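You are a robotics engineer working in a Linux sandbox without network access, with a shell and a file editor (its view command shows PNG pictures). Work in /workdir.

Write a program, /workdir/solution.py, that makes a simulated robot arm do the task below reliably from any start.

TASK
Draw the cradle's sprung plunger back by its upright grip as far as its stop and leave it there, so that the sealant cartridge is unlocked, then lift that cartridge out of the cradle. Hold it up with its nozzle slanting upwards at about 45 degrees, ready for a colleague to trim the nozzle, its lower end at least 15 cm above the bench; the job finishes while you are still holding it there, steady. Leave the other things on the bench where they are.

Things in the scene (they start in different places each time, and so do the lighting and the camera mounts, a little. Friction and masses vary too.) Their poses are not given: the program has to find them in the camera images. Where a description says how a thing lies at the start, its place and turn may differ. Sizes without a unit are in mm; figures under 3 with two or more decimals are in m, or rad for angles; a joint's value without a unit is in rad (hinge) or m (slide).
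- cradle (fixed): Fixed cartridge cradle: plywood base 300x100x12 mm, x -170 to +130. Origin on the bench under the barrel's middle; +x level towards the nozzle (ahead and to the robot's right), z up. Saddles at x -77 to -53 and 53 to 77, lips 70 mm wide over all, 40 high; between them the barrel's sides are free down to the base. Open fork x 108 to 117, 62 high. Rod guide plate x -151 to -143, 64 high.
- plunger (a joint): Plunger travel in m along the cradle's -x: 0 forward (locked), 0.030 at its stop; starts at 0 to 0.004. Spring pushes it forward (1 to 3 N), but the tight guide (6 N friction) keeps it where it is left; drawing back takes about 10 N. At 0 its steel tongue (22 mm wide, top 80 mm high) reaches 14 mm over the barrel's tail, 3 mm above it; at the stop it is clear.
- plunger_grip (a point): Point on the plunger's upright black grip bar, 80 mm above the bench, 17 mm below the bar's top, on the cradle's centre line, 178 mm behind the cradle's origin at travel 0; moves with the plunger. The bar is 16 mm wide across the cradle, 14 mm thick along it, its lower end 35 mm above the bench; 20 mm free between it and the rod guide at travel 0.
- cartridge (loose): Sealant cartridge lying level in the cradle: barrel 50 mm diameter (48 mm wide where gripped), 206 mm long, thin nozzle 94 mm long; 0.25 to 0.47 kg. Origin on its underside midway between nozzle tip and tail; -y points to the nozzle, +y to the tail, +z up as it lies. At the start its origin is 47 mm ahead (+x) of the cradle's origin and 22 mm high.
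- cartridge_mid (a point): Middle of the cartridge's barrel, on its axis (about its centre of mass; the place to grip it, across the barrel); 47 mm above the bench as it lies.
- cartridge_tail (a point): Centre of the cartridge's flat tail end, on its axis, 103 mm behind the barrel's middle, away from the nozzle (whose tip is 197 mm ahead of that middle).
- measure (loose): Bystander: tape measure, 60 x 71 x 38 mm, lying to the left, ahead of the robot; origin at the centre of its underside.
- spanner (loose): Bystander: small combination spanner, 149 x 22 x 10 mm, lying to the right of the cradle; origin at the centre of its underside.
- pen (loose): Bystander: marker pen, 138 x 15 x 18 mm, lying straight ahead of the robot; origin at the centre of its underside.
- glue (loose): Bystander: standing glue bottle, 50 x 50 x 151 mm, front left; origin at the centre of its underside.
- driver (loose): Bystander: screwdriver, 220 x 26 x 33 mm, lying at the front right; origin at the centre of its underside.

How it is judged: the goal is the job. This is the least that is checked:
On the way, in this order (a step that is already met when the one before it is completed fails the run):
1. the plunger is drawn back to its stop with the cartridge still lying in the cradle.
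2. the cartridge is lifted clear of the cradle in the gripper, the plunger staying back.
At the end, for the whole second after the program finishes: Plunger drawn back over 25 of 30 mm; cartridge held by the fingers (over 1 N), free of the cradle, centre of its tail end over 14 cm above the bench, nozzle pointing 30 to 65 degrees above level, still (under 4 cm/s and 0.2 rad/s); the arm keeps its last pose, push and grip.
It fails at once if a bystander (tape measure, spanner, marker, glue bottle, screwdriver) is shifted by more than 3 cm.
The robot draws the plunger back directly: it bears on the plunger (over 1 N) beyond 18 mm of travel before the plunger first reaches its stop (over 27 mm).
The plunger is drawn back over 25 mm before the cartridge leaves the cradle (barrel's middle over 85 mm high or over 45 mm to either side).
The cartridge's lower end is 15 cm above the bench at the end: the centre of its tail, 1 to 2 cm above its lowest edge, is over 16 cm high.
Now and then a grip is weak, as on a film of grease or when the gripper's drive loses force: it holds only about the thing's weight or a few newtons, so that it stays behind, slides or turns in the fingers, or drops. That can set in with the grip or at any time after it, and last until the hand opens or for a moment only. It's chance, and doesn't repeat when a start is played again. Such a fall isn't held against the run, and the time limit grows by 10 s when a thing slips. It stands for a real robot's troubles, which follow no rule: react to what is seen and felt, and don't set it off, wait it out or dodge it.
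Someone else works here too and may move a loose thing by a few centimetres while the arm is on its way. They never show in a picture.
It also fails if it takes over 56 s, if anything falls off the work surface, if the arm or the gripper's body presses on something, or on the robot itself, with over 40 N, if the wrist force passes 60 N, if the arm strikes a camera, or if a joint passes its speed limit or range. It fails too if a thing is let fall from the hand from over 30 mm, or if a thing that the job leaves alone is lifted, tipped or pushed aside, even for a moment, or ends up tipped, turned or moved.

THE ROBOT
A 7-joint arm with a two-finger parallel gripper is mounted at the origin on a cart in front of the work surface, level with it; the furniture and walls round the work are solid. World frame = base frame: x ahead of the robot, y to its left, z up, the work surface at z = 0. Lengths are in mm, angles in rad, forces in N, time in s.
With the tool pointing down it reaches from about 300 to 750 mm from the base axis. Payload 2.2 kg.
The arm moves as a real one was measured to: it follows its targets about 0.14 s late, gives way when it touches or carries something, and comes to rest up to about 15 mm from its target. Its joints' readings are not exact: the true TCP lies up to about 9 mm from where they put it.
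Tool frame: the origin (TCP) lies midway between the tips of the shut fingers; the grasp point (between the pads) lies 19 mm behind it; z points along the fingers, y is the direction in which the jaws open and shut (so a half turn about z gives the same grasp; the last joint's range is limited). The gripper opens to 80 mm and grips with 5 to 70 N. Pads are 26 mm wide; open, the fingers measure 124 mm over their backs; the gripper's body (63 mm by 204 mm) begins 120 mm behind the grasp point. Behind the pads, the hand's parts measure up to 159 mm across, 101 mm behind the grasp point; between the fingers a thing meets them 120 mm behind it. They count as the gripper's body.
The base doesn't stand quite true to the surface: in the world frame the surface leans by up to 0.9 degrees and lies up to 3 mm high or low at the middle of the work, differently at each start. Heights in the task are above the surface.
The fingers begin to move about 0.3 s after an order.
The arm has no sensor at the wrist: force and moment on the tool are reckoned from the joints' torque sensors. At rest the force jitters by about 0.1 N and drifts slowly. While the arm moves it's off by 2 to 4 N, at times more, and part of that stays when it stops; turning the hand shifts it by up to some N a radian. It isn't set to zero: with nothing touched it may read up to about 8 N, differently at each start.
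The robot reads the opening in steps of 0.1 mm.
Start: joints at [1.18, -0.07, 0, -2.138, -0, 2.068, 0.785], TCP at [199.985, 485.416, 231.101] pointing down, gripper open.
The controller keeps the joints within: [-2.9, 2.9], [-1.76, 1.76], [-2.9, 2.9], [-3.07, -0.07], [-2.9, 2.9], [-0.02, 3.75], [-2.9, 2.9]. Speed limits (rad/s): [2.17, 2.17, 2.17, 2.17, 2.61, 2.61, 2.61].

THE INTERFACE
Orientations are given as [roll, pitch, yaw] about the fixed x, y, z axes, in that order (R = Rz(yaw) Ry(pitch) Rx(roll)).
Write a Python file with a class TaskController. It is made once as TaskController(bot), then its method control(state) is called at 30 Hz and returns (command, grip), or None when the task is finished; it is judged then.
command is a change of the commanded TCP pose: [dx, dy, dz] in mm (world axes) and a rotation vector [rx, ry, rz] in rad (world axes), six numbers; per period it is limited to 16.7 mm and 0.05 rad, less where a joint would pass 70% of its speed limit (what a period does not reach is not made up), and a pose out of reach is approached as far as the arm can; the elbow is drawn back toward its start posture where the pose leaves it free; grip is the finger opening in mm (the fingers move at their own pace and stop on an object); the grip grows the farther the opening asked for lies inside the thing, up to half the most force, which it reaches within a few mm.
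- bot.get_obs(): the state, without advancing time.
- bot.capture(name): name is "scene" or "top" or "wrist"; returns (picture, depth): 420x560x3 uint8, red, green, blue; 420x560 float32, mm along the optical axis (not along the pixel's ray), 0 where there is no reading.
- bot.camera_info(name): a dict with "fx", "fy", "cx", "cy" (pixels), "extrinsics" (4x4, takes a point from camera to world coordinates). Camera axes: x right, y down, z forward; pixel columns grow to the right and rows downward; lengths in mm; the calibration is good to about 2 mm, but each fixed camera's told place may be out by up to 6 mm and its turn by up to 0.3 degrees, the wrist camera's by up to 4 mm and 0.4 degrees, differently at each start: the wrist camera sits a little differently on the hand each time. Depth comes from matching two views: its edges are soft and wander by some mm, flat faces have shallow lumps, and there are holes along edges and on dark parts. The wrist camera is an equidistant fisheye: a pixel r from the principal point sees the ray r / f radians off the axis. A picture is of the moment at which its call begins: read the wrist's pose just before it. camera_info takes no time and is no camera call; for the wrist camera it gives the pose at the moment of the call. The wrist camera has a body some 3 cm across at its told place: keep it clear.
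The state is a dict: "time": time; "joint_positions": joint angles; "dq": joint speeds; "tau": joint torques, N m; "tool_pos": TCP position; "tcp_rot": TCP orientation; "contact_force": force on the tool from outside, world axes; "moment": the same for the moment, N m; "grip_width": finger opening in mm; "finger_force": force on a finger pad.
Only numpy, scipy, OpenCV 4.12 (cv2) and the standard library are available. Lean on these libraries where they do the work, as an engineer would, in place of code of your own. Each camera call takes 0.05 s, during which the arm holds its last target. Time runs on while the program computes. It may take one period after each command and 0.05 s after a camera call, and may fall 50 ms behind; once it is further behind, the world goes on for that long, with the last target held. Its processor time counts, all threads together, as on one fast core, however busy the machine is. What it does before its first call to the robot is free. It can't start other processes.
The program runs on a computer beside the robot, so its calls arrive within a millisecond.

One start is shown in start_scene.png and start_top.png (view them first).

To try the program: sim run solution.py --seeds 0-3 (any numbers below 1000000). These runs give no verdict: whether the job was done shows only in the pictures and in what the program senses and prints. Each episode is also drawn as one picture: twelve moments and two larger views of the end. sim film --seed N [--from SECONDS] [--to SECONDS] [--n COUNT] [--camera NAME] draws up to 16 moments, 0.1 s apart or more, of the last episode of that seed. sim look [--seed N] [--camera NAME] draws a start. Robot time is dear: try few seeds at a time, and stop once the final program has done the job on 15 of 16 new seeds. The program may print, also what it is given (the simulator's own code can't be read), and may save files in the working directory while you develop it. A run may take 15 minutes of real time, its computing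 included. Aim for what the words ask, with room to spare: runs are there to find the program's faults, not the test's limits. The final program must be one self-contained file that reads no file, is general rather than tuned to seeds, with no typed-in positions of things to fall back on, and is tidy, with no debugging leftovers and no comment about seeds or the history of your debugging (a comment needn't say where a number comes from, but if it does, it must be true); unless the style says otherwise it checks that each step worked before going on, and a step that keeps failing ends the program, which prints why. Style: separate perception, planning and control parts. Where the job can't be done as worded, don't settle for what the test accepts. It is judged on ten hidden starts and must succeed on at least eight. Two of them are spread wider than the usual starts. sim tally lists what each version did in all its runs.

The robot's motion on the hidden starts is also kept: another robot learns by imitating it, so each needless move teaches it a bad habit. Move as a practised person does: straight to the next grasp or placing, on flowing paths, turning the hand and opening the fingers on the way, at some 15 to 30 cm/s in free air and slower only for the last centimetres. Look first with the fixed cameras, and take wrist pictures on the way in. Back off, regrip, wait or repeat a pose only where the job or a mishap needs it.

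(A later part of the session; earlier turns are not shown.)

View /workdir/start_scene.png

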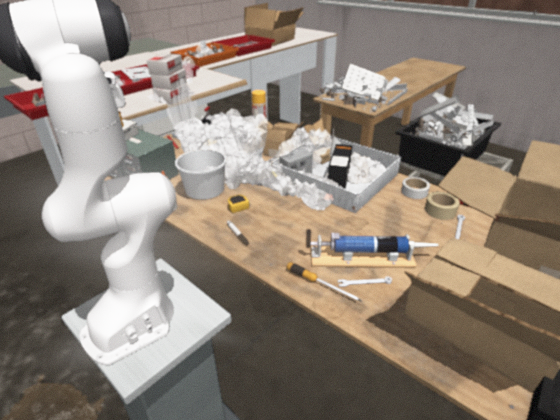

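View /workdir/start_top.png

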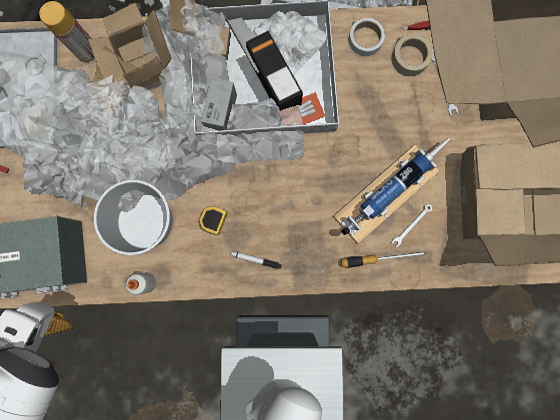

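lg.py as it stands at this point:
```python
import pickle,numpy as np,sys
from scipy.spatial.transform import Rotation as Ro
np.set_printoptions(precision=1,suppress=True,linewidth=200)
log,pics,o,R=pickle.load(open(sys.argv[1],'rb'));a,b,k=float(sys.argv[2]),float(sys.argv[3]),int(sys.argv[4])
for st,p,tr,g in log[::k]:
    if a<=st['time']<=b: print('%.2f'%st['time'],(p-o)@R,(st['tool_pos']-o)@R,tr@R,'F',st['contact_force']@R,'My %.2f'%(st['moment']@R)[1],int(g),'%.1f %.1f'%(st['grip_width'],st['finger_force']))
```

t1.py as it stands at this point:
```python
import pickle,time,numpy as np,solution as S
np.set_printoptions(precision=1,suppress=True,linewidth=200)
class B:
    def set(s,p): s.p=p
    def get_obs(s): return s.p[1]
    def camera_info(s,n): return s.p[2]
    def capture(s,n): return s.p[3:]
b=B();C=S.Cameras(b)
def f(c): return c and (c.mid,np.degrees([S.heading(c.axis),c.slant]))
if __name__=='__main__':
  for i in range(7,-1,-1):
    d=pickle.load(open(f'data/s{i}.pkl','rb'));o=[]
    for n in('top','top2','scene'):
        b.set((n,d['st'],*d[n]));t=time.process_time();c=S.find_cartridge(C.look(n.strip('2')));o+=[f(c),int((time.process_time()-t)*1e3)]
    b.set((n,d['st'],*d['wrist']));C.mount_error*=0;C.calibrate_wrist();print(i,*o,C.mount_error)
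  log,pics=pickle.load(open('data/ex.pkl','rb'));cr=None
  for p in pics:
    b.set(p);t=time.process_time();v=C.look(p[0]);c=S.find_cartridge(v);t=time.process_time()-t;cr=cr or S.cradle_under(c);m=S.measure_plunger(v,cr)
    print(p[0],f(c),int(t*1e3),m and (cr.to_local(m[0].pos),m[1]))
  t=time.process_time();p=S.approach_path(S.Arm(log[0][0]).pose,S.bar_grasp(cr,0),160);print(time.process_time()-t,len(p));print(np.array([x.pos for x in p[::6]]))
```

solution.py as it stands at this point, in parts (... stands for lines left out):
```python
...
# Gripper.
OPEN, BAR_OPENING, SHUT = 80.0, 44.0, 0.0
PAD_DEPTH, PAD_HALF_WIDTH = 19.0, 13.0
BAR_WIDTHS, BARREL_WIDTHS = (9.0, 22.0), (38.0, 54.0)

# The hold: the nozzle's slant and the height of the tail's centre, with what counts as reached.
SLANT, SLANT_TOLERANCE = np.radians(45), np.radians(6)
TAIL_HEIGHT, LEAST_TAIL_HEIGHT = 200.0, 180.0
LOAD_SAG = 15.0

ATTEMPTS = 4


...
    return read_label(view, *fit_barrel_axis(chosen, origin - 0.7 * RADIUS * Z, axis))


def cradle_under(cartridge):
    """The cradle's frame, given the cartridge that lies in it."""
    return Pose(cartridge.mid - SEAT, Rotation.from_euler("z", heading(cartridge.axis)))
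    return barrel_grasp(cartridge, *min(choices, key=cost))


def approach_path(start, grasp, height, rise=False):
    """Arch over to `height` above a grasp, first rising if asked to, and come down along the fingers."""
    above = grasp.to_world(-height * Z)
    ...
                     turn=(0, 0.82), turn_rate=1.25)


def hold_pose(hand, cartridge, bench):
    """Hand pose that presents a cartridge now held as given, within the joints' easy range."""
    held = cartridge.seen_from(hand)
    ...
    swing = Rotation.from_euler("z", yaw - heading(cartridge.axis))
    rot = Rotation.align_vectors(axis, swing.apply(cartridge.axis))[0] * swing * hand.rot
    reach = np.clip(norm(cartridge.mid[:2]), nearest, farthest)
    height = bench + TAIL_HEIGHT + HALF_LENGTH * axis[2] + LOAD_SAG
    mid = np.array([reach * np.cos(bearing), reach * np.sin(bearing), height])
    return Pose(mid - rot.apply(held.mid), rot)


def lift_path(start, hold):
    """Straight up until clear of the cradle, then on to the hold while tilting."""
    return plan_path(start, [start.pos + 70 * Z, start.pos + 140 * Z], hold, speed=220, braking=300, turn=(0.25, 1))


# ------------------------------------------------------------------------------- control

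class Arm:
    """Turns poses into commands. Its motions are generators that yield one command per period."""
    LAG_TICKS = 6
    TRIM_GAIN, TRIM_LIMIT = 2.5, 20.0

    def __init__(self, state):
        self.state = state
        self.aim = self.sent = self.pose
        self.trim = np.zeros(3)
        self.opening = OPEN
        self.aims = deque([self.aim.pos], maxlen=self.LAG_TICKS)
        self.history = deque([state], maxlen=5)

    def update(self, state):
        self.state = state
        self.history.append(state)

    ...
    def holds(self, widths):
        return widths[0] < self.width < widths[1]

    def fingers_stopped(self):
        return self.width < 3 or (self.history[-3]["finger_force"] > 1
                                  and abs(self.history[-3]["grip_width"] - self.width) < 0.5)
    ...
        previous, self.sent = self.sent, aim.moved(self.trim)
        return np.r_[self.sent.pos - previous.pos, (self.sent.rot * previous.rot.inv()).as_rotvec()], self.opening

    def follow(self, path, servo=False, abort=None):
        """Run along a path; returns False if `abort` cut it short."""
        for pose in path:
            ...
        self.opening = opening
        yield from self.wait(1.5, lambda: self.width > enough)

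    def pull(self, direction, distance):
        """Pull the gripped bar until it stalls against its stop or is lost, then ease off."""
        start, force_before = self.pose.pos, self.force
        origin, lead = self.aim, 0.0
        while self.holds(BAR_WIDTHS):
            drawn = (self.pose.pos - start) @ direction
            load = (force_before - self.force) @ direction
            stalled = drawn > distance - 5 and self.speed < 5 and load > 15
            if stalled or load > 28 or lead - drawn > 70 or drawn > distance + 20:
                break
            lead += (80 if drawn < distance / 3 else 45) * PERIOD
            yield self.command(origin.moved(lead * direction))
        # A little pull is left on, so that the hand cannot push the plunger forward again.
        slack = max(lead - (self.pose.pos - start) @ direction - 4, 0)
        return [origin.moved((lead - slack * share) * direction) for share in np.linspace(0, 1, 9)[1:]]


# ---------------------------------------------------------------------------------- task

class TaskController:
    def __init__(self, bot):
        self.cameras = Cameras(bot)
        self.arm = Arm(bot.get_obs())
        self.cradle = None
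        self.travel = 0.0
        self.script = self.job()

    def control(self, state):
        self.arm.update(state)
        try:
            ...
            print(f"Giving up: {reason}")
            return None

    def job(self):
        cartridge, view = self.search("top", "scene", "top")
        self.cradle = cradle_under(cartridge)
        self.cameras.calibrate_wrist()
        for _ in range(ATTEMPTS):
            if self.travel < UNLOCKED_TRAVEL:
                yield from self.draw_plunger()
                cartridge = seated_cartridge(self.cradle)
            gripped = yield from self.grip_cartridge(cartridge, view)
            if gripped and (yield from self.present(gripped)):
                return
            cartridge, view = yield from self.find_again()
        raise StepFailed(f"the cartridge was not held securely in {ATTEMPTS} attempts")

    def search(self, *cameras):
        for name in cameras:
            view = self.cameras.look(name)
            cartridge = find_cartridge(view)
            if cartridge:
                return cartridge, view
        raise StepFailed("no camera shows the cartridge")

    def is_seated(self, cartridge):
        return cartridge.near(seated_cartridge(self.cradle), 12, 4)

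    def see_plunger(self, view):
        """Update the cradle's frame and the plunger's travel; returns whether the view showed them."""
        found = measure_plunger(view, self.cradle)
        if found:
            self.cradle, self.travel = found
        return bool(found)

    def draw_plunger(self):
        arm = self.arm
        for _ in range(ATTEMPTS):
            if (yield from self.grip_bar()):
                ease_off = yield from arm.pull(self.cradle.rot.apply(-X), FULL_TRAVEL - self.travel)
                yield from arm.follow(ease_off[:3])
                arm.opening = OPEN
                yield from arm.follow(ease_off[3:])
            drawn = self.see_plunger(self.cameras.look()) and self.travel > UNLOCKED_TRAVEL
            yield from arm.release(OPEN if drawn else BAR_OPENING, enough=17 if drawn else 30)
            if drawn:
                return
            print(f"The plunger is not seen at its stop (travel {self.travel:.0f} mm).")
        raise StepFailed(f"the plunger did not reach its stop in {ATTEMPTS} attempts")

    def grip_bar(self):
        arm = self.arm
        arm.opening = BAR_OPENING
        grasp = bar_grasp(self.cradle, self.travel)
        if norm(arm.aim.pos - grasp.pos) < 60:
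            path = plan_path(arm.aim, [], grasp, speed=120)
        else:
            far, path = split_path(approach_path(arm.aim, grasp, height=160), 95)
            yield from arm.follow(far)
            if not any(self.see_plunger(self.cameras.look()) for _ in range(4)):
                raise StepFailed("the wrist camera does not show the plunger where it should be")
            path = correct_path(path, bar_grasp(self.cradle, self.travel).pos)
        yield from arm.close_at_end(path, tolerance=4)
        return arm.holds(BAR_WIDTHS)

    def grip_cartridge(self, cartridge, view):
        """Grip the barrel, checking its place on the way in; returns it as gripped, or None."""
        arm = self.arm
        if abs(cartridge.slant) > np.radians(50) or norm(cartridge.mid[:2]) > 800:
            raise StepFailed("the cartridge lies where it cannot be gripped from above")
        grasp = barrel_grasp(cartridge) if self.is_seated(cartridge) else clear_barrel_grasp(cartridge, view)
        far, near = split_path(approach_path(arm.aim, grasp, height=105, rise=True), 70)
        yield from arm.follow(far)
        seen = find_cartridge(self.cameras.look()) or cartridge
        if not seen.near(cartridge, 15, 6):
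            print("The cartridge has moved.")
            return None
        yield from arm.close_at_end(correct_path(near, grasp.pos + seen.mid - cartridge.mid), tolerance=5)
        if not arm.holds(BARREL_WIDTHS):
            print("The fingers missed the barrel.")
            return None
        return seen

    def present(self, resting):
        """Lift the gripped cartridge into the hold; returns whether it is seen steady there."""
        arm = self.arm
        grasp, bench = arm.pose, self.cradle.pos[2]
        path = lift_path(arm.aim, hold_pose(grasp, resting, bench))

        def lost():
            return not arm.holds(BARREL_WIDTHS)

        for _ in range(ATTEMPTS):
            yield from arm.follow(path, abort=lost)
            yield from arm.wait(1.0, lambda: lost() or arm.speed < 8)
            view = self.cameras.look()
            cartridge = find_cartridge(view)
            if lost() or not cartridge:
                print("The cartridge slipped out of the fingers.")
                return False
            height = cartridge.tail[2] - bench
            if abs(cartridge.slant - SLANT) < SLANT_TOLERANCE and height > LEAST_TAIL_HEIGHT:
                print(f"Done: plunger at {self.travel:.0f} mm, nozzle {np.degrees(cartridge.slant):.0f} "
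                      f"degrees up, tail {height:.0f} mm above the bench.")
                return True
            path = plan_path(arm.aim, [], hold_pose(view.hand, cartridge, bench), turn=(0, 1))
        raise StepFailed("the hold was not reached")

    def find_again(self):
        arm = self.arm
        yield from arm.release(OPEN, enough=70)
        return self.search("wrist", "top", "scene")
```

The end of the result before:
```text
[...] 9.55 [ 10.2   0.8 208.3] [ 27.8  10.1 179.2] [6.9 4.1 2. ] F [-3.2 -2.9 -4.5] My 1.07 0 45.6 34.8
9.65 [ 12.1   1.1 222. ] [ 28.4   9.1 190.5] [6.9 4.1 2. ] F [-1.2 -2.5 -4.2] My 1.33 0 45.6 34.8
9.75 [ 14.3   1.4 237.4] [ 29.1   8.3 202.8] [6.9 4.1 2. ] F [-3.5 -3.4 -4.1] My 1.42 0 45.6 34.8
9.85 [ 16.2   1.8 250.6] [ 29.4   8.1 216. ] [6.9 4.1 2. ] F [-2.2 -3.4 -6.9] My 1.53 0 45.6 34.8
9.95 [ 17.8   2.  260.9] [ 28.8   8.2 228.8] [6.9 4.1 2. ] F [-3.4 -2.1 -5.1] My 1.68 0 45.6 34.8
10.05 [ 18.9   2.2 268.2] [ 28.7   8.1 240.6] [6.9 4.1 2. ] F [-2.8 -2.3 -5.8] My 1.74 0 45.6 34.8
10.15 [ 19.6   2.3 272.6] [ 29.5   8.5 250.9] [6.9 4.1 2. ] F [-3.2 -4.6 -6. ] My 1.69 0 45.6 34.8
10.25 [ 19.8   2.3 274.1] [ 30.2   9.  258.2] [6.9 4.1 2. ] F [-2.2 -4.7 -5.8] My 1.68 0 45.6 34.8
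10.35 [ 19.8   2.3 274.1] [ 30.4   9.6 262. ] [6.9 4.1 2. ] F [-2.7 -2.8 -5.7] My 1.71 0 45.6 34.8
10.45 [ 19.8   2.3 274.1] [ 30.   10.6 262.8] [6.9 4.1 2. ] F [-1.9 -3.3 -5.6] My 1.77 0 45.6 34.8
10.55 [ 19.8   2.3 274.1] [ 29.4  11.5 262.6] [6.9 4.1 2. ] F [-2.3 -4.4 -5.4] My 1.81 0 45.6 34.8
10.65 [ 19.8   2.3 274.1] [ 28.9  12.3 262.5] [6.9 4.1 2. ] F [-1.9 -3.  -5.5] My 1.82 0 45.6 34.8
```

```bash
cd /workdir; python3 - <<'E'
s=open('solution.py').read()
def rep(a,b):
    global s
    assert s.count(a)==1,a
    s=s.replace(a,b)
def between(a,b,new):
    global s
    i=s.index(a);j=s.index(b,i) if b else len(s)
    s=s[:i]+new+s[j:]
rep("LOAD_SAG = 15.0\n","")
rep("ATTEMPTS = 4","ATTEMPTS = 5")
rep(" + LOAD_SAG\n","\n")
rep("TRIM_GAIN, TRIM_LIMIT = 2.5","TRIM_GAIN, TRIM_LIMIT = 1.6")
rep("BAR_WIDTHS, BARREL_WIDTHS = (9.0, 22.0), (38.0, 54.0)\n","BAR_WIDTHS, BARREL_WIDTHS = (9.0, 22.0), (38.0, 54.0)\nFIRM_GRIP = 15.0\n")
between("def approach_path","def hold_pose",'''def straddles(hand, grasp):
    """Whether the open fingers can go straight to a grasp, being already around or just above it."""
    x, y, z = grasp.to_local(hand.pos)
    return abs(x) < 60 and abs(y) < 12 and z > -110 and (hand.rot * grasp.rot.inv()).magnitude() < 0.2


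def approach_path(start, grasp, height):
    """Arch over to `height` above a grasp and come down along the fingers."""
    via = [grasp.to_world(-height * Z), grasp.to_world(-0.25 * height * Z)]
    low = start.pos[2] < via[0][2] - 30
    if low:
        via.insert(0, np.r_[start.pos[:2], via[0][2]])
    return plan_path(start, via, grasp, braking=350, turn=(0.2, 0.7) if low else (0, 0.82), turn_rate=1.25)


def viewing_path(start, spot, bench, rot):
    """Rise clear of the things on the bench and bring the wrist camera over a spot."""
    height = bench + 170
    via = [np.r_[start.pos[:2], height]] if start.pos[2] < height - 40 else []
    return plan_path(start, via, Pose(np.r_[spot[:2], height], rot), turn=(0.4 if via else 0, 1), turn_rate=0.9)


''')
between("def lift_path","# -------------------------------------------------------------------------------",'''def lift_path(start, hold, axis):
    """Up until clear of the cradle, then on to the hold while tilting.

    The path leans towards the tail, away from the fork, and ends high by the loaded arm's sag.
    """
    back = -unit(axis * [1, 1, 0])
    via = [start.pos + 70 * Z + 5 * back, start.pos + 140 * Z + 20 * back]
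    return plan_path(start, via, hold.moved(15 * Z + 20 * back), speed=220, braking=300, turn=(0.25, 1))


def placing_pose(hand, cartridge, resting, grasp):
    """Hand pose that lays a held cartridge back where it rested, tilting little from the old grasp."""
    held = cartridge.seen_from(hand)
    tilt = Rotation.align_vectors(resting.axis, grasp.rot.apply(held.axis))[0].as_rotvec()
    rot = Rotation.from_rotvec(unit(tilt) * min(norm(tilt), 0.45)) * grasp.rot
    pos = resting.mid - 4 * resting.axis - rot.apply(held.mid)
    return Pose(np.r_[pos[:2], max(pos[2], grasp.pos[2])], rot)


''')
rep('''    def fingers_stopped''','''    def grip_is_firm(self):
        return max(state["finger_force"] for state in self.history) > FIRM_GRIP

    def fingers_stopped''')
rep('''    def follow(''','''    def rebase(self):
        """Plan on from where the resting arm really is, in case commands were cut short."""
        self.aim = self.sent = self.pose
        self.trim = np.zeros(3)
        self.aims = deque([self.aim.pos], maxlen=self.LAG_TICKS)

    def follow(''')
rep('''        self.aim = self.sent = self.pose
        self.trim = np.zeros(3)
        self.opening = OPEN
        self.aims = deque([self.aim.pos], maxlen=self.LAG_TICKS)
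        self.history = deque([state], maxlen=5)
''','''        self.history = deque([state], maxlen=5)
        self.opening = OPEN
        self.rebase()
''')
between("    def pull(","# ----------------------------------------------------------------------------------",'''    def pull(self, direction, distance):
        """Pull the gripped bar about `distance`; returns whether it stalled against its stop."""
        start, force_before = self.pose.pos, self.force
        while self.holds(BAR_WIDTHS):
            drawn = (self.pose.pos - start) @ direction
            stretch = (self.aim.pos - self.pose.pos) @ direction
            load = (force_before - self.force) @ direction
            if drawn > distance - 5 and self.speed < 5 and load > 15:
                return True
            if load > 28 or stretch > 70 or drawn > distance + 20:
                break
            speed = 80 if drawn < distance / 3 else 45
            yield self.command(self.aim.moved(speed * PERIOD * direction))
        return False

    def ease_off(self, direction, opening):
        """Take the strain off the arm during the fingers' delay, so that it doesn't jump as they open.

        A little pull is left on, so that the hand cannot push the plunger forward again.
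        """
        slack = max((self.aim.pos - self.pose.pos) @ direction - 4, 0)
        path = [self.aim.moved(-share * slack * direction) for share in np.linspace(0, 1, 9)[1:]]
        yield from self.follow(path[:3])
        self.opening = opening
        yield from self.follow(path[3:])


''')
between("    def job(",None,'''    def job(self):
        cartridge, view = self.search("top", "scene", "top")
        if not cartridge:
            raise StepFailed("the fixed cameras do not show the cartridge")
        self.cradle = cradle_under(cartridge)
        self.cameras.calibrate_wrist()
        yield from self.draw_plunger()
        cartridge = seated_cartridge(self.cradle)
        for _ in range(ATTEMPTS):
            gripped = yield from self.grip_cartridge(cartridge, view)
            if gripped:
                grasp = self.arm.pose
                if (yield from self.lift(gripped, grasp)) and (yield from self.hold_steady()):
                    return
                yield from self.set_down(gripped, grasp)
            cartridge, view = yield from self.find_again()
            if self.see_plunger(view) and self.travel < UNLOCKED_TRAVEL - 1:
                yield from self.draw_plunger()
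        raise StepFailed(f"the cartridge was not held securely in {ATTEMPTS} attempts")

    @property
    def bench(self):
        return self.cradle.pos[2]

    def search(self, *cameras):
        """The cartridge, or None, and the view of the first camera that shows it."""
        for name in cameras:
            view = self.cameras.look(name)
            cartridge = find_cartridge(view)
            if cartridge:
                break
        return cartridge, view

    def see_plunger(self, view):
        """Update the cradle's frame and the plunger's travel; returns whether the view showed them."""
        found = measure_plunger(view, self.cradle)
        if found:
            self.cradle, self.travel = found
        return bool(found)

    def cartridge_lost(self):
        return not self.arm.holds(BARREL_WIDTHS)

    def grip_failing(self):
        return self.cartridge_lost() or not self.arm.grip_is_firm()

    def draw_plunger(self):
        arm, back = self.arm, self.cradle.rot.apply(-X)
        for _ in range(ATTEMPTS):
            stalled = (yield from self.grip_bar()) and (yield from arm.pull(back, FULL_TRAVEL - self.travel))
            yield from arm.ease_off(back, OPEN if stalled else BAR_OPENING)
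            if not self.see_plunger(self.cameras.look()) and stalled:
                self.travel = FULL_TRAVEL
            if stalled and self.travel > UNLOCKED_TRAVEL:
                yield from arm.release(OPEN, enough=17)
                return
            print(f"The pull did not end at the plunger's stop (travel {self.travel:.0f} mm).")
            yield from arm.release(BAR_OPENING, enough=30)
        raise StepFailed(f"the plunger did not reach its stop in {ATTEMPTS} attempts")

    def grip_bar(self):
        arm = self.arm
        grasp = bar_grasp(self.cradle, self.travel)
        if straddles(arm.pose, grasp):
            path = plan_path(arm.aim, [], grasp)
        else:
            far, near = split_path(approach_path(arm.aim, grasp, height=160), 95)
            yield from arm.follow(far[:len(far) // 2])
            arm.opening = BAR_OPENING
            yield from arm.follow(far[len(far) // 2:])
            if not any(self.see_plunger(self.cameras.look()) for _ in range(2 * ATTEMPTS)):
                raise StepFailed("the wrist camera does not show the plunger where it should be")
            path = correct_path(near, bar_grasp(self.cradle, self.travel).pos)
        yield from arm.close_at_end(path, tolerance=4)
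        return arm.holds(BAR_WIDTHS)

    def grip_cartridge(self, cartridge, view):
        """Grip the barrel, checking its place on the way in; returns it as gripped, or None."""
        arm = self.arm
        seated = cartridge.near(seated_cartridge(self.cradle), 15, 3)
        grasp = barrel_grasp(cartridge) if seated else clear_barrel_grasp(cartridge, view)
        if straddles(arm.pose, grasp):
            path = plan_path(arm.aim, [], grasp, braking=350)
        else:
            far, near = split_path(approach_path(arm.aim, grasp, height=105), 70)
            yield from arm.follow(far)
            seen = self.search("wrist", "wrist")[0]
            if not (seen and seen.near(cartridge, 15, 6)):
                print("The cartridge is no longer where it was.")
                return None
            path = correct_path(near, grasp.pos + seen.mid - cartridge.mid)
            cartridge = seen
        yield from arm.close_at_end(path, tolerance=5)
        yield from arm.wait(0.3, arm.grip_is_firm)
        if self.grip_failing():
            print("The fingers have no firm grip on the barrel.")
            return None
        return cartridge

    def lift(self, resting, grasp):
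        """Carry the cartridge up to the hold; returns False as soon as it is seen or felt to slip."""
        arm = self.arm
        path = lift_path(arm.aim, hold_pose(grasp, resting, self.bench), resting.axis)
        lifted = sum(pose.pos[2] < arm.aim.pos[2] + 100 for pose in path)
        if (yield from arm.follow(path[:lifted], abort=self.grip_failing)):
            cartridge, view = self.search("wrist", "wrist")
            if cartridge and not has_slipped(resting.seen_from(grasp), cartridge.seen_from(view.hand)):
                if (yield from arm.follow(path[lifted:], abort=self.grip_failing)):
                    return True
        print("The cartridge slipped during the lift.")
        return False

    def hold_steady(self):
        """Check the hold and correct it if need be; returns False if the cartridge is not secure."""
        arm = self.arm
        for _ in range(ATTEMPTS):
            arriving, first_view = self.search("wrist", "wrist")
            yield from arm.wait(0.25, self.grip_failing)
            yield from arm.wait(1.0, lambda: self.grip_failing() or arm.speed < 8)
            cartridge, view = self.search("wrist", "wrist")
            if self.grip_failing() or not (arriving and cartridge):
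                break
            held = cartridge.seen_from(view.hand)
            if not held.near(arriving.seen_from(first_view.hand), 2.5, 1.0) or grip_depth(held) < 8:
                break
            height = cartridge.tail[2] - self.bench
            if abs(cartridge.slant - SLANT) < SLANT_TOLERANCE and height > LEAST_TAIL_HEIGHT:
                print(f"Done: plunger at {self.travel:.0f} mm, nozzle {np.degrees(cartridge.slant):.0f} "
                      f"degrees up, tail {height:.0f} mm above the bench.")
                return True
            arm.rebase()
            path = plan_path(arm.aim, [], hold_pose(view.hand, cartridge, self.bench))
            yield from arm.follow(path, abort=self.grip_failing)
        print("The cartridge does not stay put in the fingers.")
        return False

    def set_down(self, resting, grasp):
        """Lay a slipping cartridge back where it was taken from, for as long as it is still in the hand."""
        arm = self.arm
        high = arm.pose.pos[2] > grasp.pos[2] + 80
        for clearance in (60, -5) if high else (-5,):
            if self.cartridge_lost():
                return
            cartridge, view = self.search("wrist", "scene")
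            goal = placing_pose(view.hand, cartridge, resting, grasp) if cartridge else grasp
            force_before = arm.force
            path = plan_path(arm.aim, [goal.pos + (clearance + 40) * Z], goal.moved(clearance * Z), braking=300)
            yield from arm.follow(path, servo=True,
                                  abort=lambda: self.cartridge_lost() or norm(arm.force - force_before) > 18)
        yield from arm.wait(0.5, lambda: arm.speed < 10)

    def find_again(self):
        """Open the hand and find the cartridge at rest, as seen by the wrist camera from above."""
        arm = self.arm
        yield from arm.release(OPEN, enough=70)
        arm.rebase()
        before = None
        for _ in range(4 * ATTEMPTS):
            cartridge, view = self.search("wrist")
            if cartridge and norm((cartridge.mid - arm.pose.pos)[:2]) < 70 and arm.pose.pos[2] < self.bench + 200:
                if before and cartridge.near(before, 2.5, 1.5):
                    if abs(cartridge.slant) > np.radians(50):
                        raise StepFailed("the cartridge stands too steeply to be gripped from above")
                    return cartridge, view
                before = cartridge
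            else:
                guess = cartridge or self.search("top", "scene")[0] or seated_cartridge(self.cradle)
                if not 300 < norm(guess.mid[:2]) < 790:
                    raise StepFailed("the cartridge has rolled out of reach")
                rot = barrel_grasp(Cartridge(guess.mid, unit(guess.axis * [1, 1, 0]))).rot
                yield from arm.follow(viewing_path(arm.aim, guess.mid, self.bench, rot))
            yield from arm.wait(0.15)
        raise StepFailed("the cartridge was not found at rest after it slipped")
''')
rep('''def cradle_under''','''def grip_depth(held):
    """How far behind the fingertips the axis of a cartridge, given in the hand's frame, passes."""
    nearest = held.mid - (held.mid @ held.axis) * held.axis
    return -nearest[2]


def has_slipped(before, after):
    """Whether a cartridge has slid or turned between the pads, from two poses in the hand's frame."""
    return norm((after.mid - before.mid)[[0, 2]]) > 8 or abs(after.axis[2] - before.axis[2]) > 0.12


def cradle_under''')
open('solution.py','w').write(s)
E
cat > mk.sh <<'E'
# mk.sh name phase level opening duration : development fault injection
cat solution.py devtail.py > $1.py
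cat >> $1.py <<F
def _inject(s,st,r):
    loc=s.cradle.to_local(s.arm.aim.pos)
    if s._d==0 and r[1]==0 and (('$2'=='bar' and 9<st['grip_width']<20 and loc[0]<-178-$3) or ('$2'=='lift' and loc[0]>-100 and 40<st['grip_width']<48 and loc[2]>$3)): s._d=st['time'];print('INJECT',s._d)
    if s._d>0 and (r[1]>0 or st['time']>s._d+$5): s._d=-1
    return (r[0],$4) if s._d>0 else r
F
E
sh mk.sh da lift 200 60 0.5; sim run da.py --seeds 10-12; sh mk.sh db bar 15 25 0.4; sim run db.py --seeds 13;  sh mk.sh dc lift 0 47.8 5; sim run dc.py --seeds 14
```

```text
seed 10: ran (20.27 s)
  peaks (forces smoothed over 0.04 s; joint_speed as a share of its limit): {'wrist_N': 15.82, 'joint_speed': 0.63}
  printed:
    0.00 cart [ 593.4 -315.8   43.7] yaw -82.5 slant -0.2 inhand [-590.5  669.1  187.3] [28.6  0.2]
    3.30 plunger (array([ 9.4, -0.5,  4.1]), 1.1, array([-197.2,  -13. ,  168.7]))
    6.15 plunger (array([-1.6,  0.1, -0.1]), 29.1, array([-206.9,   -0.5,   59. ]))
    7.60 cart [ 593.2 -326.3   47. ] yaw -82.4 slant 0.2 inhand [17.7 -7.7 70. ] [-0.6  1. ]
    9.58 cart [ 600.9 -323.9   91.5] yaw -82.0 slant -0.1 inhand [  1.2  -0.1 -21.5] [-0.3  0.4]
    INJECT 10.2333
    The cartridge slipped during the lift.
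    11.13 cart None
    11.13 cart [ 418.4 -296.7   25.5] yaw -153.2 slant -1.7 inhand [-191.2  183.8  133.1] [54.  14.7]
    14.00 cart [ 398.3 -304.9   27.8] yaw -152.3 slant -1.0 inhand [-16.3  -3.4 149.1] [2.2 0.6]
    14.18 cart [ 398.4 -304.9   27.8] yaw -152.3 slant -1.1 inhand [-16.6  -2.7 148.9] [2.  0.7]
    14.18 plunger (array([ 1.2, -5.4, -1.3]), 29.4, array([ -49.3, -171.1,  177.4]))
    14.77 cart [ 398.2 -304.3   27.6] yaw -152.3 slant -1.1 inhand [ 20.5  -0.8 102. ] [1.2 0.2]
    17.05 cart [ 409.2 -302.2   68.6] yaw -151.7 slant -0.7 inhand [ 31.5  -0.5 -14.1] [ 0.4 -0.8]
    18.60 cart [ 395.7 -273.7  270.9] yaw -152.6 slant 42.8 inhand [ 31.6  -0.5 -14.2] [ 0.4 -0.7]
    18.92 cart [ 395.6 -274.7  273.4] yaw -153.0 slant 42.8 inhand [ 31.9  -0.5 -14.1] [ 0.4 -0.7]
    Done: plunger at 29 mm, nozzle 43 degrees up, tail 204 mm above the bench.
    /workdir/data/r_4017_14143.pkl t 18.9 q [-0.36, 0.14, 0.03, -1.83, -0.51, 1.43, 0.06] mount [-2.3 -3.2  0. ] w 48.580999999999996 34.8
seed 11: ran (18.25 s)
  peaks (forces smoothed over 0.04 s; joint_speed as a share of its limit): {'wrist_N': 16.69, 'joint_speed': 0.62}
  printed:
    0.00 cart [ 588.2 -288.6   47.4] yaw -61.9 slant 0.1 inhand [-567.3  653.8  183.6] [44.2 -0.1]
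    3.03 plunger (array([ 9.6,  3. , -0.5]), 3.8, array([-202.6,   -9.5,  174.2]))
    5.85 plunger (array([-1.4,  1. , -0.5]), 30.1, array([-206.8,    0.5,   59.9]))
    7.30 cart [ 595.2 -298.1   47.9] yaw -61.9 slant 0.9 inhand [21.6 -5.2 68.5] [-0.4  0.3]
    9.28 cart [ 603.9 -294.9  101.4] yaw -61.4 slant 1.7 inhand [ -2.1   0.3 -19.5] [-0.4 -0.7]
    INJECT 9.9
    The cartridge slipped during the lift.
    10.80 cart [ 598.7 -286.5   55.3] yaw -62.1 slant 0.8 inhand [-140.8    4.1  137.9] [ 0.  38.1]
    12.12 cart [ 591.5 -293.2   47.9] yaw -62.2 slant 1.0 inhand [  1.4  -6.  122.1] [-1.  1.]
    12.30 cart [ 591.4 -293.3   47.7] yaw -62.0 slant 0.9 inhand [  3.1  -2.6 120.8] [-0.9  0.8]
    12.30 plunger (array([ 4.4, -2.3, -0.7]), 31.4, array([-13.7,  -1. , 169.6]))
    12.78 cart [ 591.9 -293.6   47.7] yaw -62.1 slant 0.9 inhand [ 1.3 -5.7 95.8] [-1.   0.9]
    15.20 cart [ 600.4 -293.2  103.2] yaw -61.8 slant 1.8 inhand [  0.8   0.3 -20.4] [-0.5  1. ]
    16.58 cart [ 592.7 -277.4  269.9] yaw -62.5 slant 44.2 inhand [  0.9   0.3 -20.5] [-0.5  0.9]
    16.90 cart [ 592.7 -276.2  273.3] yaw -62.4 slant 44.4 inhand [  0.8   0.2 -20.5] [-0.5  0.9]
    Done: plunger at 31 mm, nozzle 44 degrees up, tail 203 mm above the bench.
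    /workdir/data/r_3676_13757.pkl t 16.9 q [-0.18, 0.02, -0.12, -2.2, -1.09, 2.52, 2.42] mount [-3.3  0.3  0. ] w 45.45 34.9
seed 12: ran (27.4 s)
  peaks (forces smoothed over 0.04 s; joint_speed as a share of its limit): {'wrist_N': 14.78, 'joint_speed': 0.7}
  printed:
    0.00 cart [ 628.  -222.7   51.6] yaw -44.2 slant 0.3 inhand [-491.2  665.5  179.4] [53.2 -0.3]
    2.83 plunger (array([ 8.3, -7.3,  4. ]), 2.6, array([-202.3,    5.3,  170. ]))
    5.55 plunger (array([-1.6,  0.2, -0.8]), 30.1, array([-206.1,   -1.3,   60.8]))
    6.97 cart [ 629.6 -233.3   57.2] yaw -43.3 slant 1.3 inhand [24.5 -7.2 68.7] [-1.3 -0.1]
    8.92 cart [ 636.3 -231.   100.9] yaw -43.4 slant 1.3 inhand [ -0.   -0.2 -21.3] [-0.7 -1.1]
    INJECT 9.5333
    The cartridge slipped during the lift.
    10.43 cart [ 609.5 -266.3   82.6] yaw -45.8 slant 6.5 inhand [-117.    45.6  135.6] [ 1.5 33.4]
    11.78 cart [ 540.2 -352.3   39.7] yaw -63.2 slant -0.3 inhand [ 13.7  99.1 142.1] [16.2  3.4]
    12.83 cart [ 539.7 -353.2   39.3] yaw -63.2 slant -0.3 inhand [-10.3  -4.2 139.7] [0.7 2.7]
    13.02 cart [ 539.3 -352.4   39.3] yaw -63.3 slant -0.3 inhand [-10.1  -3.4 139.6] [0.7 2.7]
    13.02 plunger (array([ 5., -4., -1.]), 32.4, array([  18.8, -146. ,  172.3]))
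    13.63 cart [ 538.2 -352.3   38.9] yaw -63.1 slant -0.3 inhand [12.3  4.1 84.6] [-0.6  1.4]
    16.18 cart [ 550.5 -351.9   84.3] yaw -64.5 slant 1.3 inhand [28.6  0.3 -1.1] [0.7 0.7]
    17.60 cart [ 536.  -337.4  246.6] yaw -66.4 slant 39.0 inhand [28.8  0.3 -1.1] [0.7 0.7]
    17.92 cart [ 537.6 -337.7  251.9] yaw -66.3 slant 39.4 inhand [28.6  0.3 -1.1] [0.7 0.8]
    The cartridge does not stay put in the fingers.
    17.92 cart [ 537.7 -337.8  252. ] yaw -66.3 slant 39.5 inhand [28.9  0.4 -1.1] [0.6 0.7]
    19.65 cart [ 535.  -352.7   98.8] yaw -64.2 slant 2.3 inhand [28.9  0.2 -1. ] [0.6 0.8]
    21.17 cart [ 543.9 -345.2   37.9] yaw -64.1 slant 0.3 inhand [26.2 -2.8  6.9] [0.8 2.4]
    21.35 cart [ 542.3 -345.8   37.9] yaw -64.3 slant 1.0 inhand [25.3 -2.   6.6] [0.6 1.8]
    21.35 plunger None
    21.35 cart [ 542.8 -346.    37.8] yaw -64.3 slant 0.8 inhand [25.6 -2.4  7. ] [0.7 2. ]
    24.22 cart [ 547.2 -349.1   80.8] yaw -63.4 slant 2.8 inhand [-29.8  -0.7 -14.5] [-0.1 -1.8]
    25.73 cart [ 544.3 -335.8  278.1] yaw -62.9 slant 45.2 inhand [-30.3  -0.7 -15. ] [ 0.1 -1.1]
    26.05 cart [ 544.6 -334.3  280.4] yaw -62.9 slant 45.3 inhand [-30.3  -0.8 -15. ] [ 0.1 -1.1]
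    Done: plunger at 32 mm, nozzle 45 degrees up, tail 200 mm above the bench.
    /workdir/data/r_3654_14107.pkl t 26.1 q [-0.43, -0.07, -0.07, -2.25, -0.99, 2.68, 2.16] mount [ 1.2 -0.9  0. ] w 46.864000000000004 33.8
seed 10 drawn, picture: /workdir/pics/film_18_10.png
seed 11 drawn, picture: /workdir/pics/film_18_11.png
seed 12 drawn, picture: /workdir/pics/film_18_12.png
3 run
seed 13: ran (14.72 s)
  peaks (forces smoothed over 0.04 s; joint_speed as a share of its limit): {'wrist_N': 15.19, 'joint_speed': 0.68}
  printed:
    0.00 cart [ 616.2 -270.1   50.9] yaw -40.0 slant -0.9 inhand [-539.6  672.6  180.1] [54.6  0.9]
    3.00 plunger (array([ 3.7, -5.7,  0.8]), 3.3, array([-197.6,    6.6,  172.3]))
    INJECT 4.55
    5.25 plunger (array([-1.8,  1. , -0.5]), 4.4, array([-211.1,    5.4,   54.9]))
    The pull did not end at the plunger's stop (travel 4 mm).
    8.13 plunger (array([-0.6,  0.6, -0. ]), 29.1, array([-208.1,    2.5,   61. ]))
    9.58 cart [ 613.5 -280.5   50.4] yaw -41.6 slant 0.2 inhand [22.7 -1.5 69.7] [1.2 0.8]
    11.50 cart [ 620.  -278.3   99.5] yaw -41.3 slant 0.7 inhand [ -2.2   0.1 -22. ] [ 1.  -0.1]
    12.92 cart [ 610.8 -269.1  275.7] yaw -40.9 slant 43.6 inhand [ -2.4   0.  -22. ] [ 1.1 -0.1]
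    13.37 cart [ 612.  -266.1  278.7] yaw -40.6 slant 43.9 inhand [ -2.7   0.1 -22.1] [ 1.  -0.2]
    Done: plunger at 29 mm, nozzle 44 degrees up, tail 203 mm above the bench.
    /workdir/data/r_4105_13888.pkl t 13.4 q [-0.27, 0.0, -0.15, -2.26, -1.0, 2.87, 1.96] mount [-0.1  1.2  0. ] w 45.45 34.9
seed 13 drawn, picture: /workdir/pics/film_19_13.png
1 run
seed 14: ran (14.72 s)
  peaks (forces smoothed over 0.04 s; joint_speed as a share of its limit): {'wrist_N': 15.18, 'joint_speed': 0.68}
  printed:
    0.00 cart [ 645.7 -154.6   47. ] yaw -26.9 slant 0.6 inhand [-421.5  655.8  184. ] [57.1 -0.6]
    2.73 plunger (array([  7.7, -11.5,   5. ]), 2.7, array([-201. ,   14.1,  169.3]))
    5.45 plunger (array([-1.1,  0.5, -0.8]), 29.4, array([-205.9,   -1. ,   61.3]))
    6.87 cart [ 647.7 -168.3   53.2] yaw -26.2 slant 1.1 inhand [25.2 -4.7 69.4] [-1.1 -0. ]
    INJECT 8.1167
    The cartridge slipped during the lift.
    8.58 cart [ 649.5 -165.8   52.9] yaw -26.6 slant 1.1 inhand [ -2.9   0.1 -12. ] [-0.6 -1.2]
    10.07 cart [ 650.5 -165.6   52.8] yaw -26.2 slant 1.1 inhand [  2.1  -1.5 -18.5] [-0.5 -1.7]
    10.25 cart [ 649.8 -165.3   52.8] yaw -26.3 slant 1.1 inhand [  1.3  -1.6 -18.5] [-0.4 -1.7]
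    10.25 plunger None
    11.67 cart [ 652.6 -164.7  112.7] yaw -26.0 slant 2.5 inhand [ -1.1  -0.1 -24.3] [-0.3 -0. ]
    13.05 cart [ 633.8 -158.2  274.7] yaw -26.0 slant 43.5 inhand [ -1.8  -0.2 -24.3] [-0.4 -0.1]
    13.37 cart [ 634.2 -157.8  278.2] yaw -26.0 slant 43.8 inhand [ -1.7  -0.3 -24.3] [-0.3 -0.1]
    Done: plunger at 29 mm, nozzle 44 degrees up, tail 203 mm above the bench.
    /workdir/data/r_3649_13782.pkl t 13.4 q [-0.2, -0.03, -0.1, -2.33, -0.94, 3.0, 1.84] mount [-1.7  0.3  0. ] w 45.349000000000004 35.0
seed 14 drawn, picture: /workdir/pics/film_20_14.png
1 run
```

View /workdir/pics/film_18_10.png

View /workdir/pics/film_18_12.png

```bash
cd /workdir; python3 lg.py data/r_3654_14107.pkl 13.3 16.2 3
cat > t2.py <<'E'
from t1 import *
import cv2
T=[]
for fn,t in(('r_4017_14143',14.18),('r_3654_14107',13.02)):
    log,pics,o,R=pickle.load(open(f'data/{fn}.pkl','rb'));b.set(pics[1]);C.mount_error*=0;C.calibrate_wrist()
    p=min(pics,key=lambda p:abs(p[1]['time']-t));b.set(p);v=C.look();c=S.find_cartridge(v);g=S.clear_barrel_grasp(c,v)
    if isinstance(g,tuple): print(g[1]);g=g[0]
    print(c.seen_from(g).mid,g.rot.apply(S.Z)*57)
    q=S.barrel_grasp(c,0).to_local(v.points);q=S.inside(q,(-110,-80,-60),(110,80,40));q=q[np.argsort(-q[:,2])]
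    A=np.zeros((420,560,3),np.uint8);B_=A.copy();col=cv2.applyColorMap(np.clip((35-q[:,2])*3.5,0,255).astype(np.uint8)[:,None],cv2.COLORMAP_TURBO)[:,0]
    for x,k in zip(q,col):
        cv2.circle(A,(int(280+x[0]*2.5),int(210+x[1]*2.5)),2,k.tolist(),-1)
        if abs(x[0])<17: cv2.circle(B_,(int(280+x[1]*3.5),int(210+x[2]*3.5)),1,k.tolist(),-1)
    T.append(np.hstack([p[3][...,::-1],A,B_]))
cv2.imwrite('pics/a.png',np.vstack(T))
E
python3 t2.py
```

View /workdir/pics/a.png

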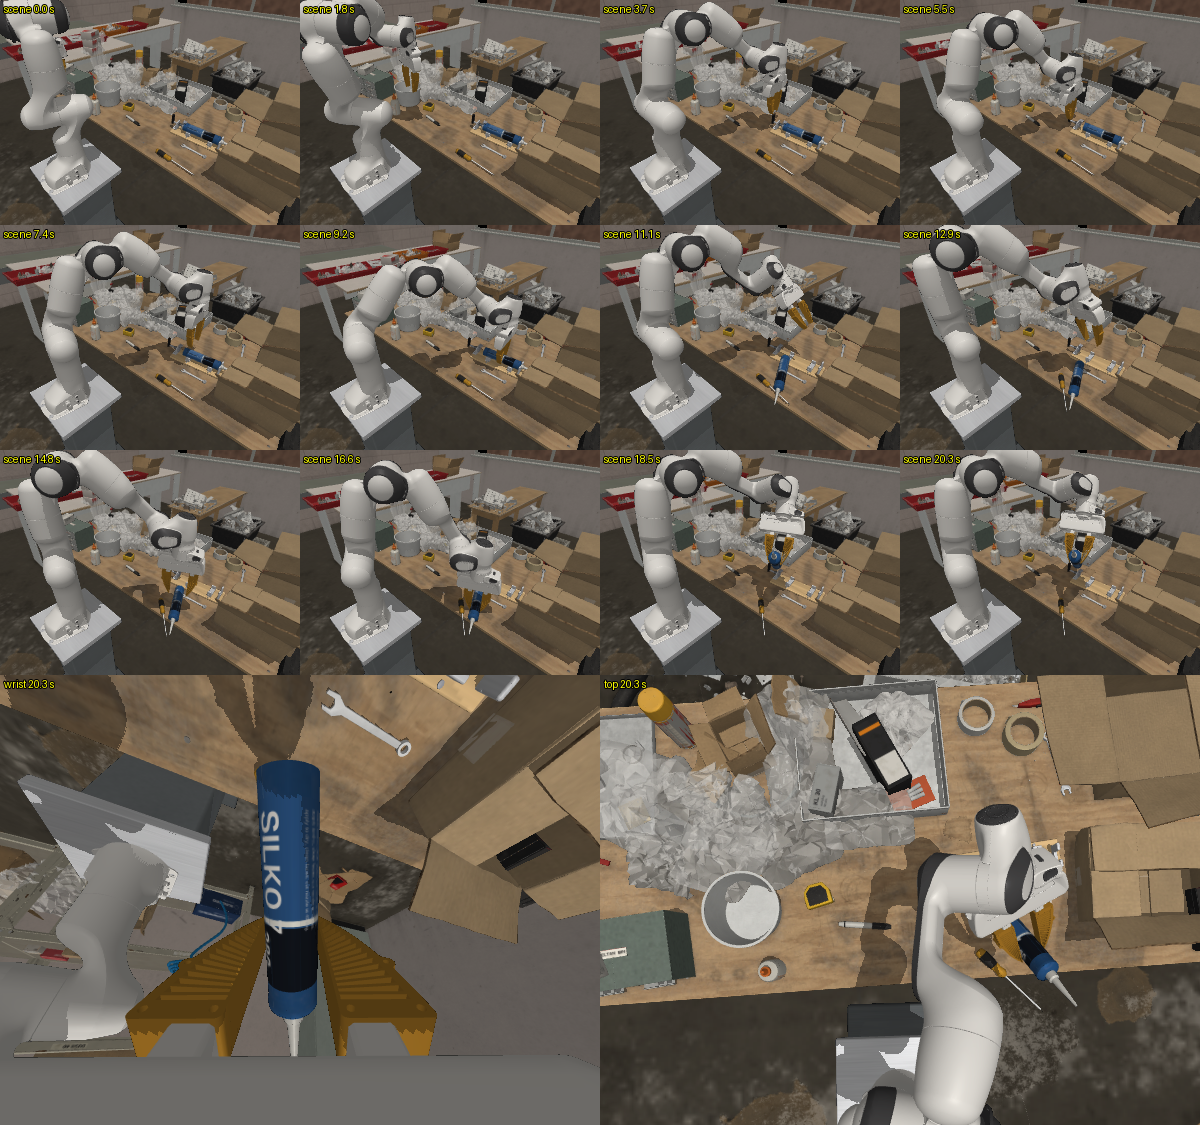

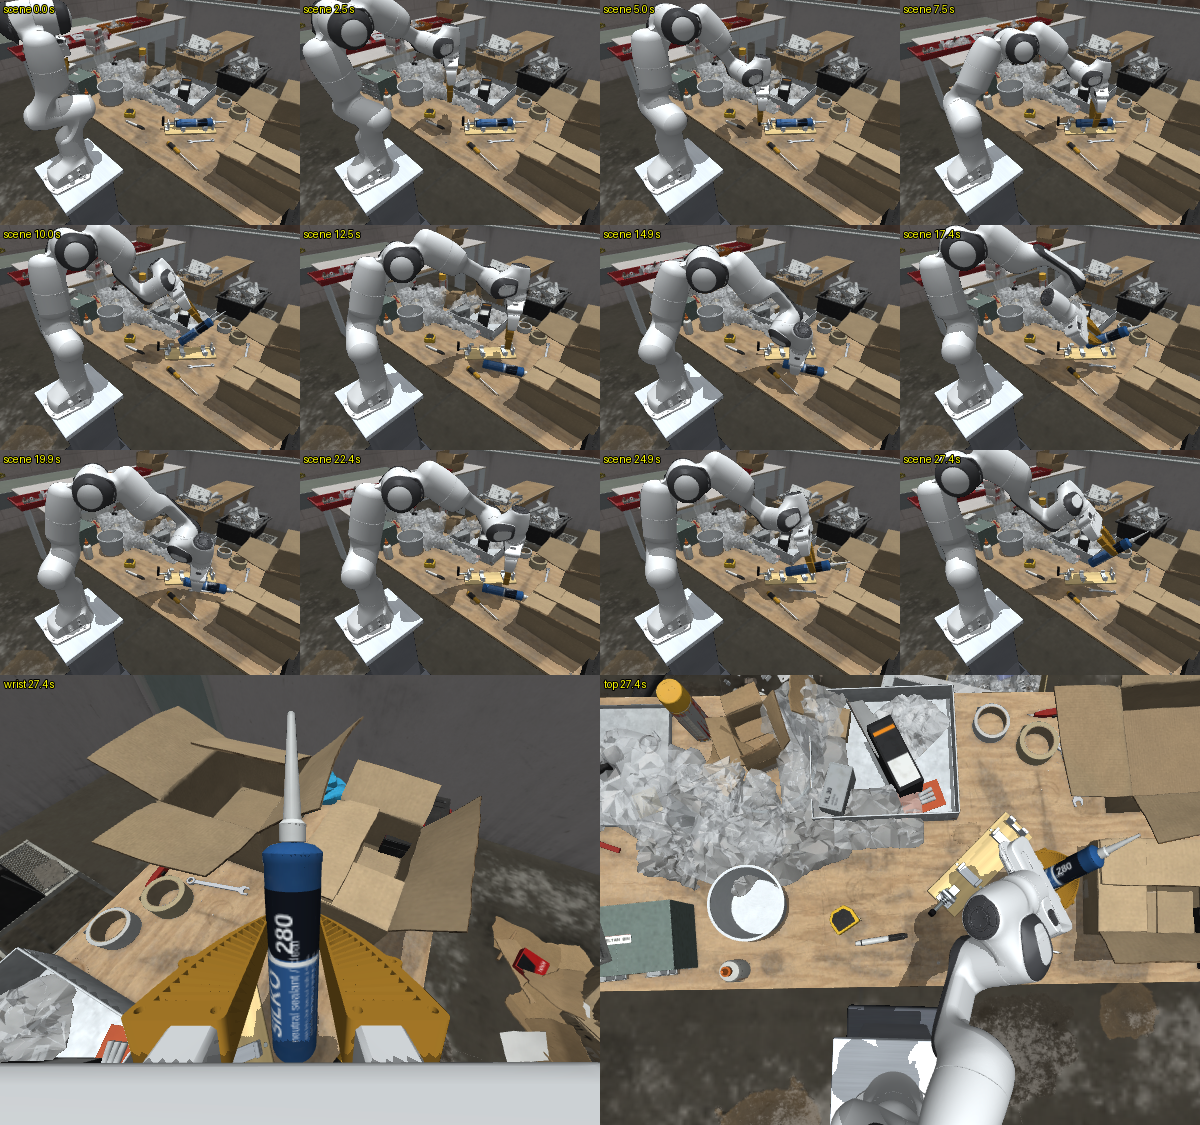

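```text
13.30 [  -0.6 -155.   148. ] [  16.1 -146.3  168.6] [0. 0. 0.] F [-1.9  5.4  0.5] My -0.39 80 80.0 0.0
13.40 [ -12.1 -162.2  127.4] [  13.5 -147.1  159.5] [0. 0. 0.] F [-0.1  6.8  1.9] My -0.15 80 80.0 0.0
13.50 [ -20.  -164.9  106.4] [   8.3 -147.   142.7] [0. 0. 0.] F [-0.   6.8  1.8] My -0.20 80 80.0 0.0
13.60 [ -22.3 -161.7   87.3] [  -0.8 -152.7  121.8] [0. 0. 0.] F [0.3 5.8 0.4] My 0.20 80 80.0 0.0
13.75 [ -19.8 -153.4   69.9] [ -15.9 -166.6   92.6] [-1.   0.2  0.2] F [-0.7  4.3 -2.1] My 0.53 80 80.0 0.0
13.85 [ -17.4 -145.7   54.7] [ -22.4 -164.8   81.9] [-1.1  1.1  0.6] F [-1.1  4.  -0.3] My 0.31 80 80.0 0.0
13.95 [ -15.6 -139.6   42.3] [ -25.2 -156.    73.4] [-0.6  1.4  0.8] F [-0.2  3.   0.7] My 0.54 80 80.0 0.0
14.05 [ -14.1 -135.    32.9] [ -25.6 -147.3   63.1] [0.4 1.2 0.9] F [-0.7  5.   0.8] My 0.07 80 80.0 0.0
14.15 [ -13.1 -131.7   26.6] [ -26.5 -139.6   51.3] [1.7 0.7 0.8] F [-0.4  5.1  0.1] My 0.31 80 80.0 0.0
14.25 [ -12.5 -129.9   23.2] [ -27.1 -133.7   41.1] [3.1 0.3 0.7] F [-0.9  5.7 -1.2] My 0.29 80 80.0 0.0
14.35 [ -12.4 -129.6   22.5] [ -26.  -130.4   34.3] [ 4.6 -0.1  0.6] F [ 0.4  5.4 -0.1] My 0.50 80 80.0 0.0
14.45 [ -12.4 -129.6   22.5] [ -23.7 -129.4   31.2] [ 6.3 -0.3 -0.3] F [0.5 4.2 1. ] My 0.42 80 80.0 0.0
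14.55 [ -12.4 -129.6   22.5] [ -20.8 -129.8   30.7] [ 7.8 -0.3 -1.6] F [-0.5  3.8 -0.8] My 0.26 80 80.0 0.0
14.65 [ -12.4 -129.6   22.5] [ -18.2 -130.6   31. ] [ 8.8 -0.1 -2.9] F [-0.6  6.6  0.6] My 0.13 80 80.0 0.0
14.75 [ -12.4 -129.6   22.5] [ -16.5 -130.8   30.9] [ 9.6  0.  -4.2] F [0.5 5.6 0.2] My 0.48 0 80.0 0.0
14.85 [ -12.4 -129.6   22.5] [ -15.6 -130.5   30.2] [10.2  0.2 -5.4] F [0.2 5.2 1.5] My 0.32 0 80.0 0.0
14.95 [ -12.4 -129.6   22.5] [ -14.9 -130.    28.9] [10.6  0.3 -6.5] F [-0.2  4.2  0.8] My 0.26 0 80.0 0.0
15.05 [ -12.4 -129.6   22.5] [ -14.3 -129.5   27.5] [10.9  0.3 -7.4] F [0.2 4.4 1.2] My 0.33 0 76.7 0.0
15.15 [ -12.4 -129.6   22.5] [ -13.9 -129.2   26.3] [10.9  0.3 -7.4] F [-0.5  4.6 -1.1] My 0.33 0 67.6 0.0
15.25 [ -12.4 -129.6   22.5] [ -13.5 -129.1   25.4] [10.9  0.3 -7.4] F [-1.4  2.2 -1.8] My 0.50 0 57.7 0.9
15.35 [ -12.4 -129.6   22.5] [ -13.  -129.    25.6] [10.9  0.3 -7.4] F [-1.2  3.3  2.6] My 0.87 0 53.3 32.4
15.45 [ -12.4 -129.6   22.5] [ -12.2 -129.2   26.2] [10.9  0.3 -7.4] F [-0.9  5.7  1.4] My 0.21 0 47.8 8.3
15.55 [ -12.4 -129.6   22.5] [ -11.9 -129.4   26.3] [10.9  0.3 -7.4] F [-1.2  5.6  1. ] My 0.13 0 46.2 15.7
15.65 [ -12.6 -129.5   26.8] [ -11.8 -129.3   26.3] [10.9  0.3 -7.4] F [-2.4  5.6  0.9] My -0.07 0 46.2 15.3
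15.75 [ -13.6 -129.1   39.8] [ -11.8 -129.3   26.3] [10.9  0.3 -7.4] F [-2.   5.6 -0.8] My -0.02 0 46.2 15.3
15.85 [ -15.3 -128.6   60.3] [ -11.2 -129.6   27.1] [10.9  0.3 -7.4] F [-1.6  4.6 -3.2] My 0.48 0 46.2 15.3
15.95 [ -17.5 -127.8   81.8] [  -9.6 -129.8   33.2] [10.9  0.3 -7.4] F [-2.1  3.  -2.4] My 0.13 0 45.9 15.3
16.05 [ -20.  -127.   102.2] [  -9.2 -127.4   46.9] [10.9  0.3 -7.4] F [ 0.1  4.  -5.7] My 0.86 0 44.7 35.0
16.15 [ -22.7 -126.   119.5] [  -5.5 -125.2   67.7] [10.9  0.3 -7.4] F [ 0.3  5.3 -6.1] My 0.84 0 44.7 35.0
[ 30.   0. -17.] [  0.9   0.5 -57. ]
[ 30.   0. -11.] [ 24.3  12.5 -50. ]
```

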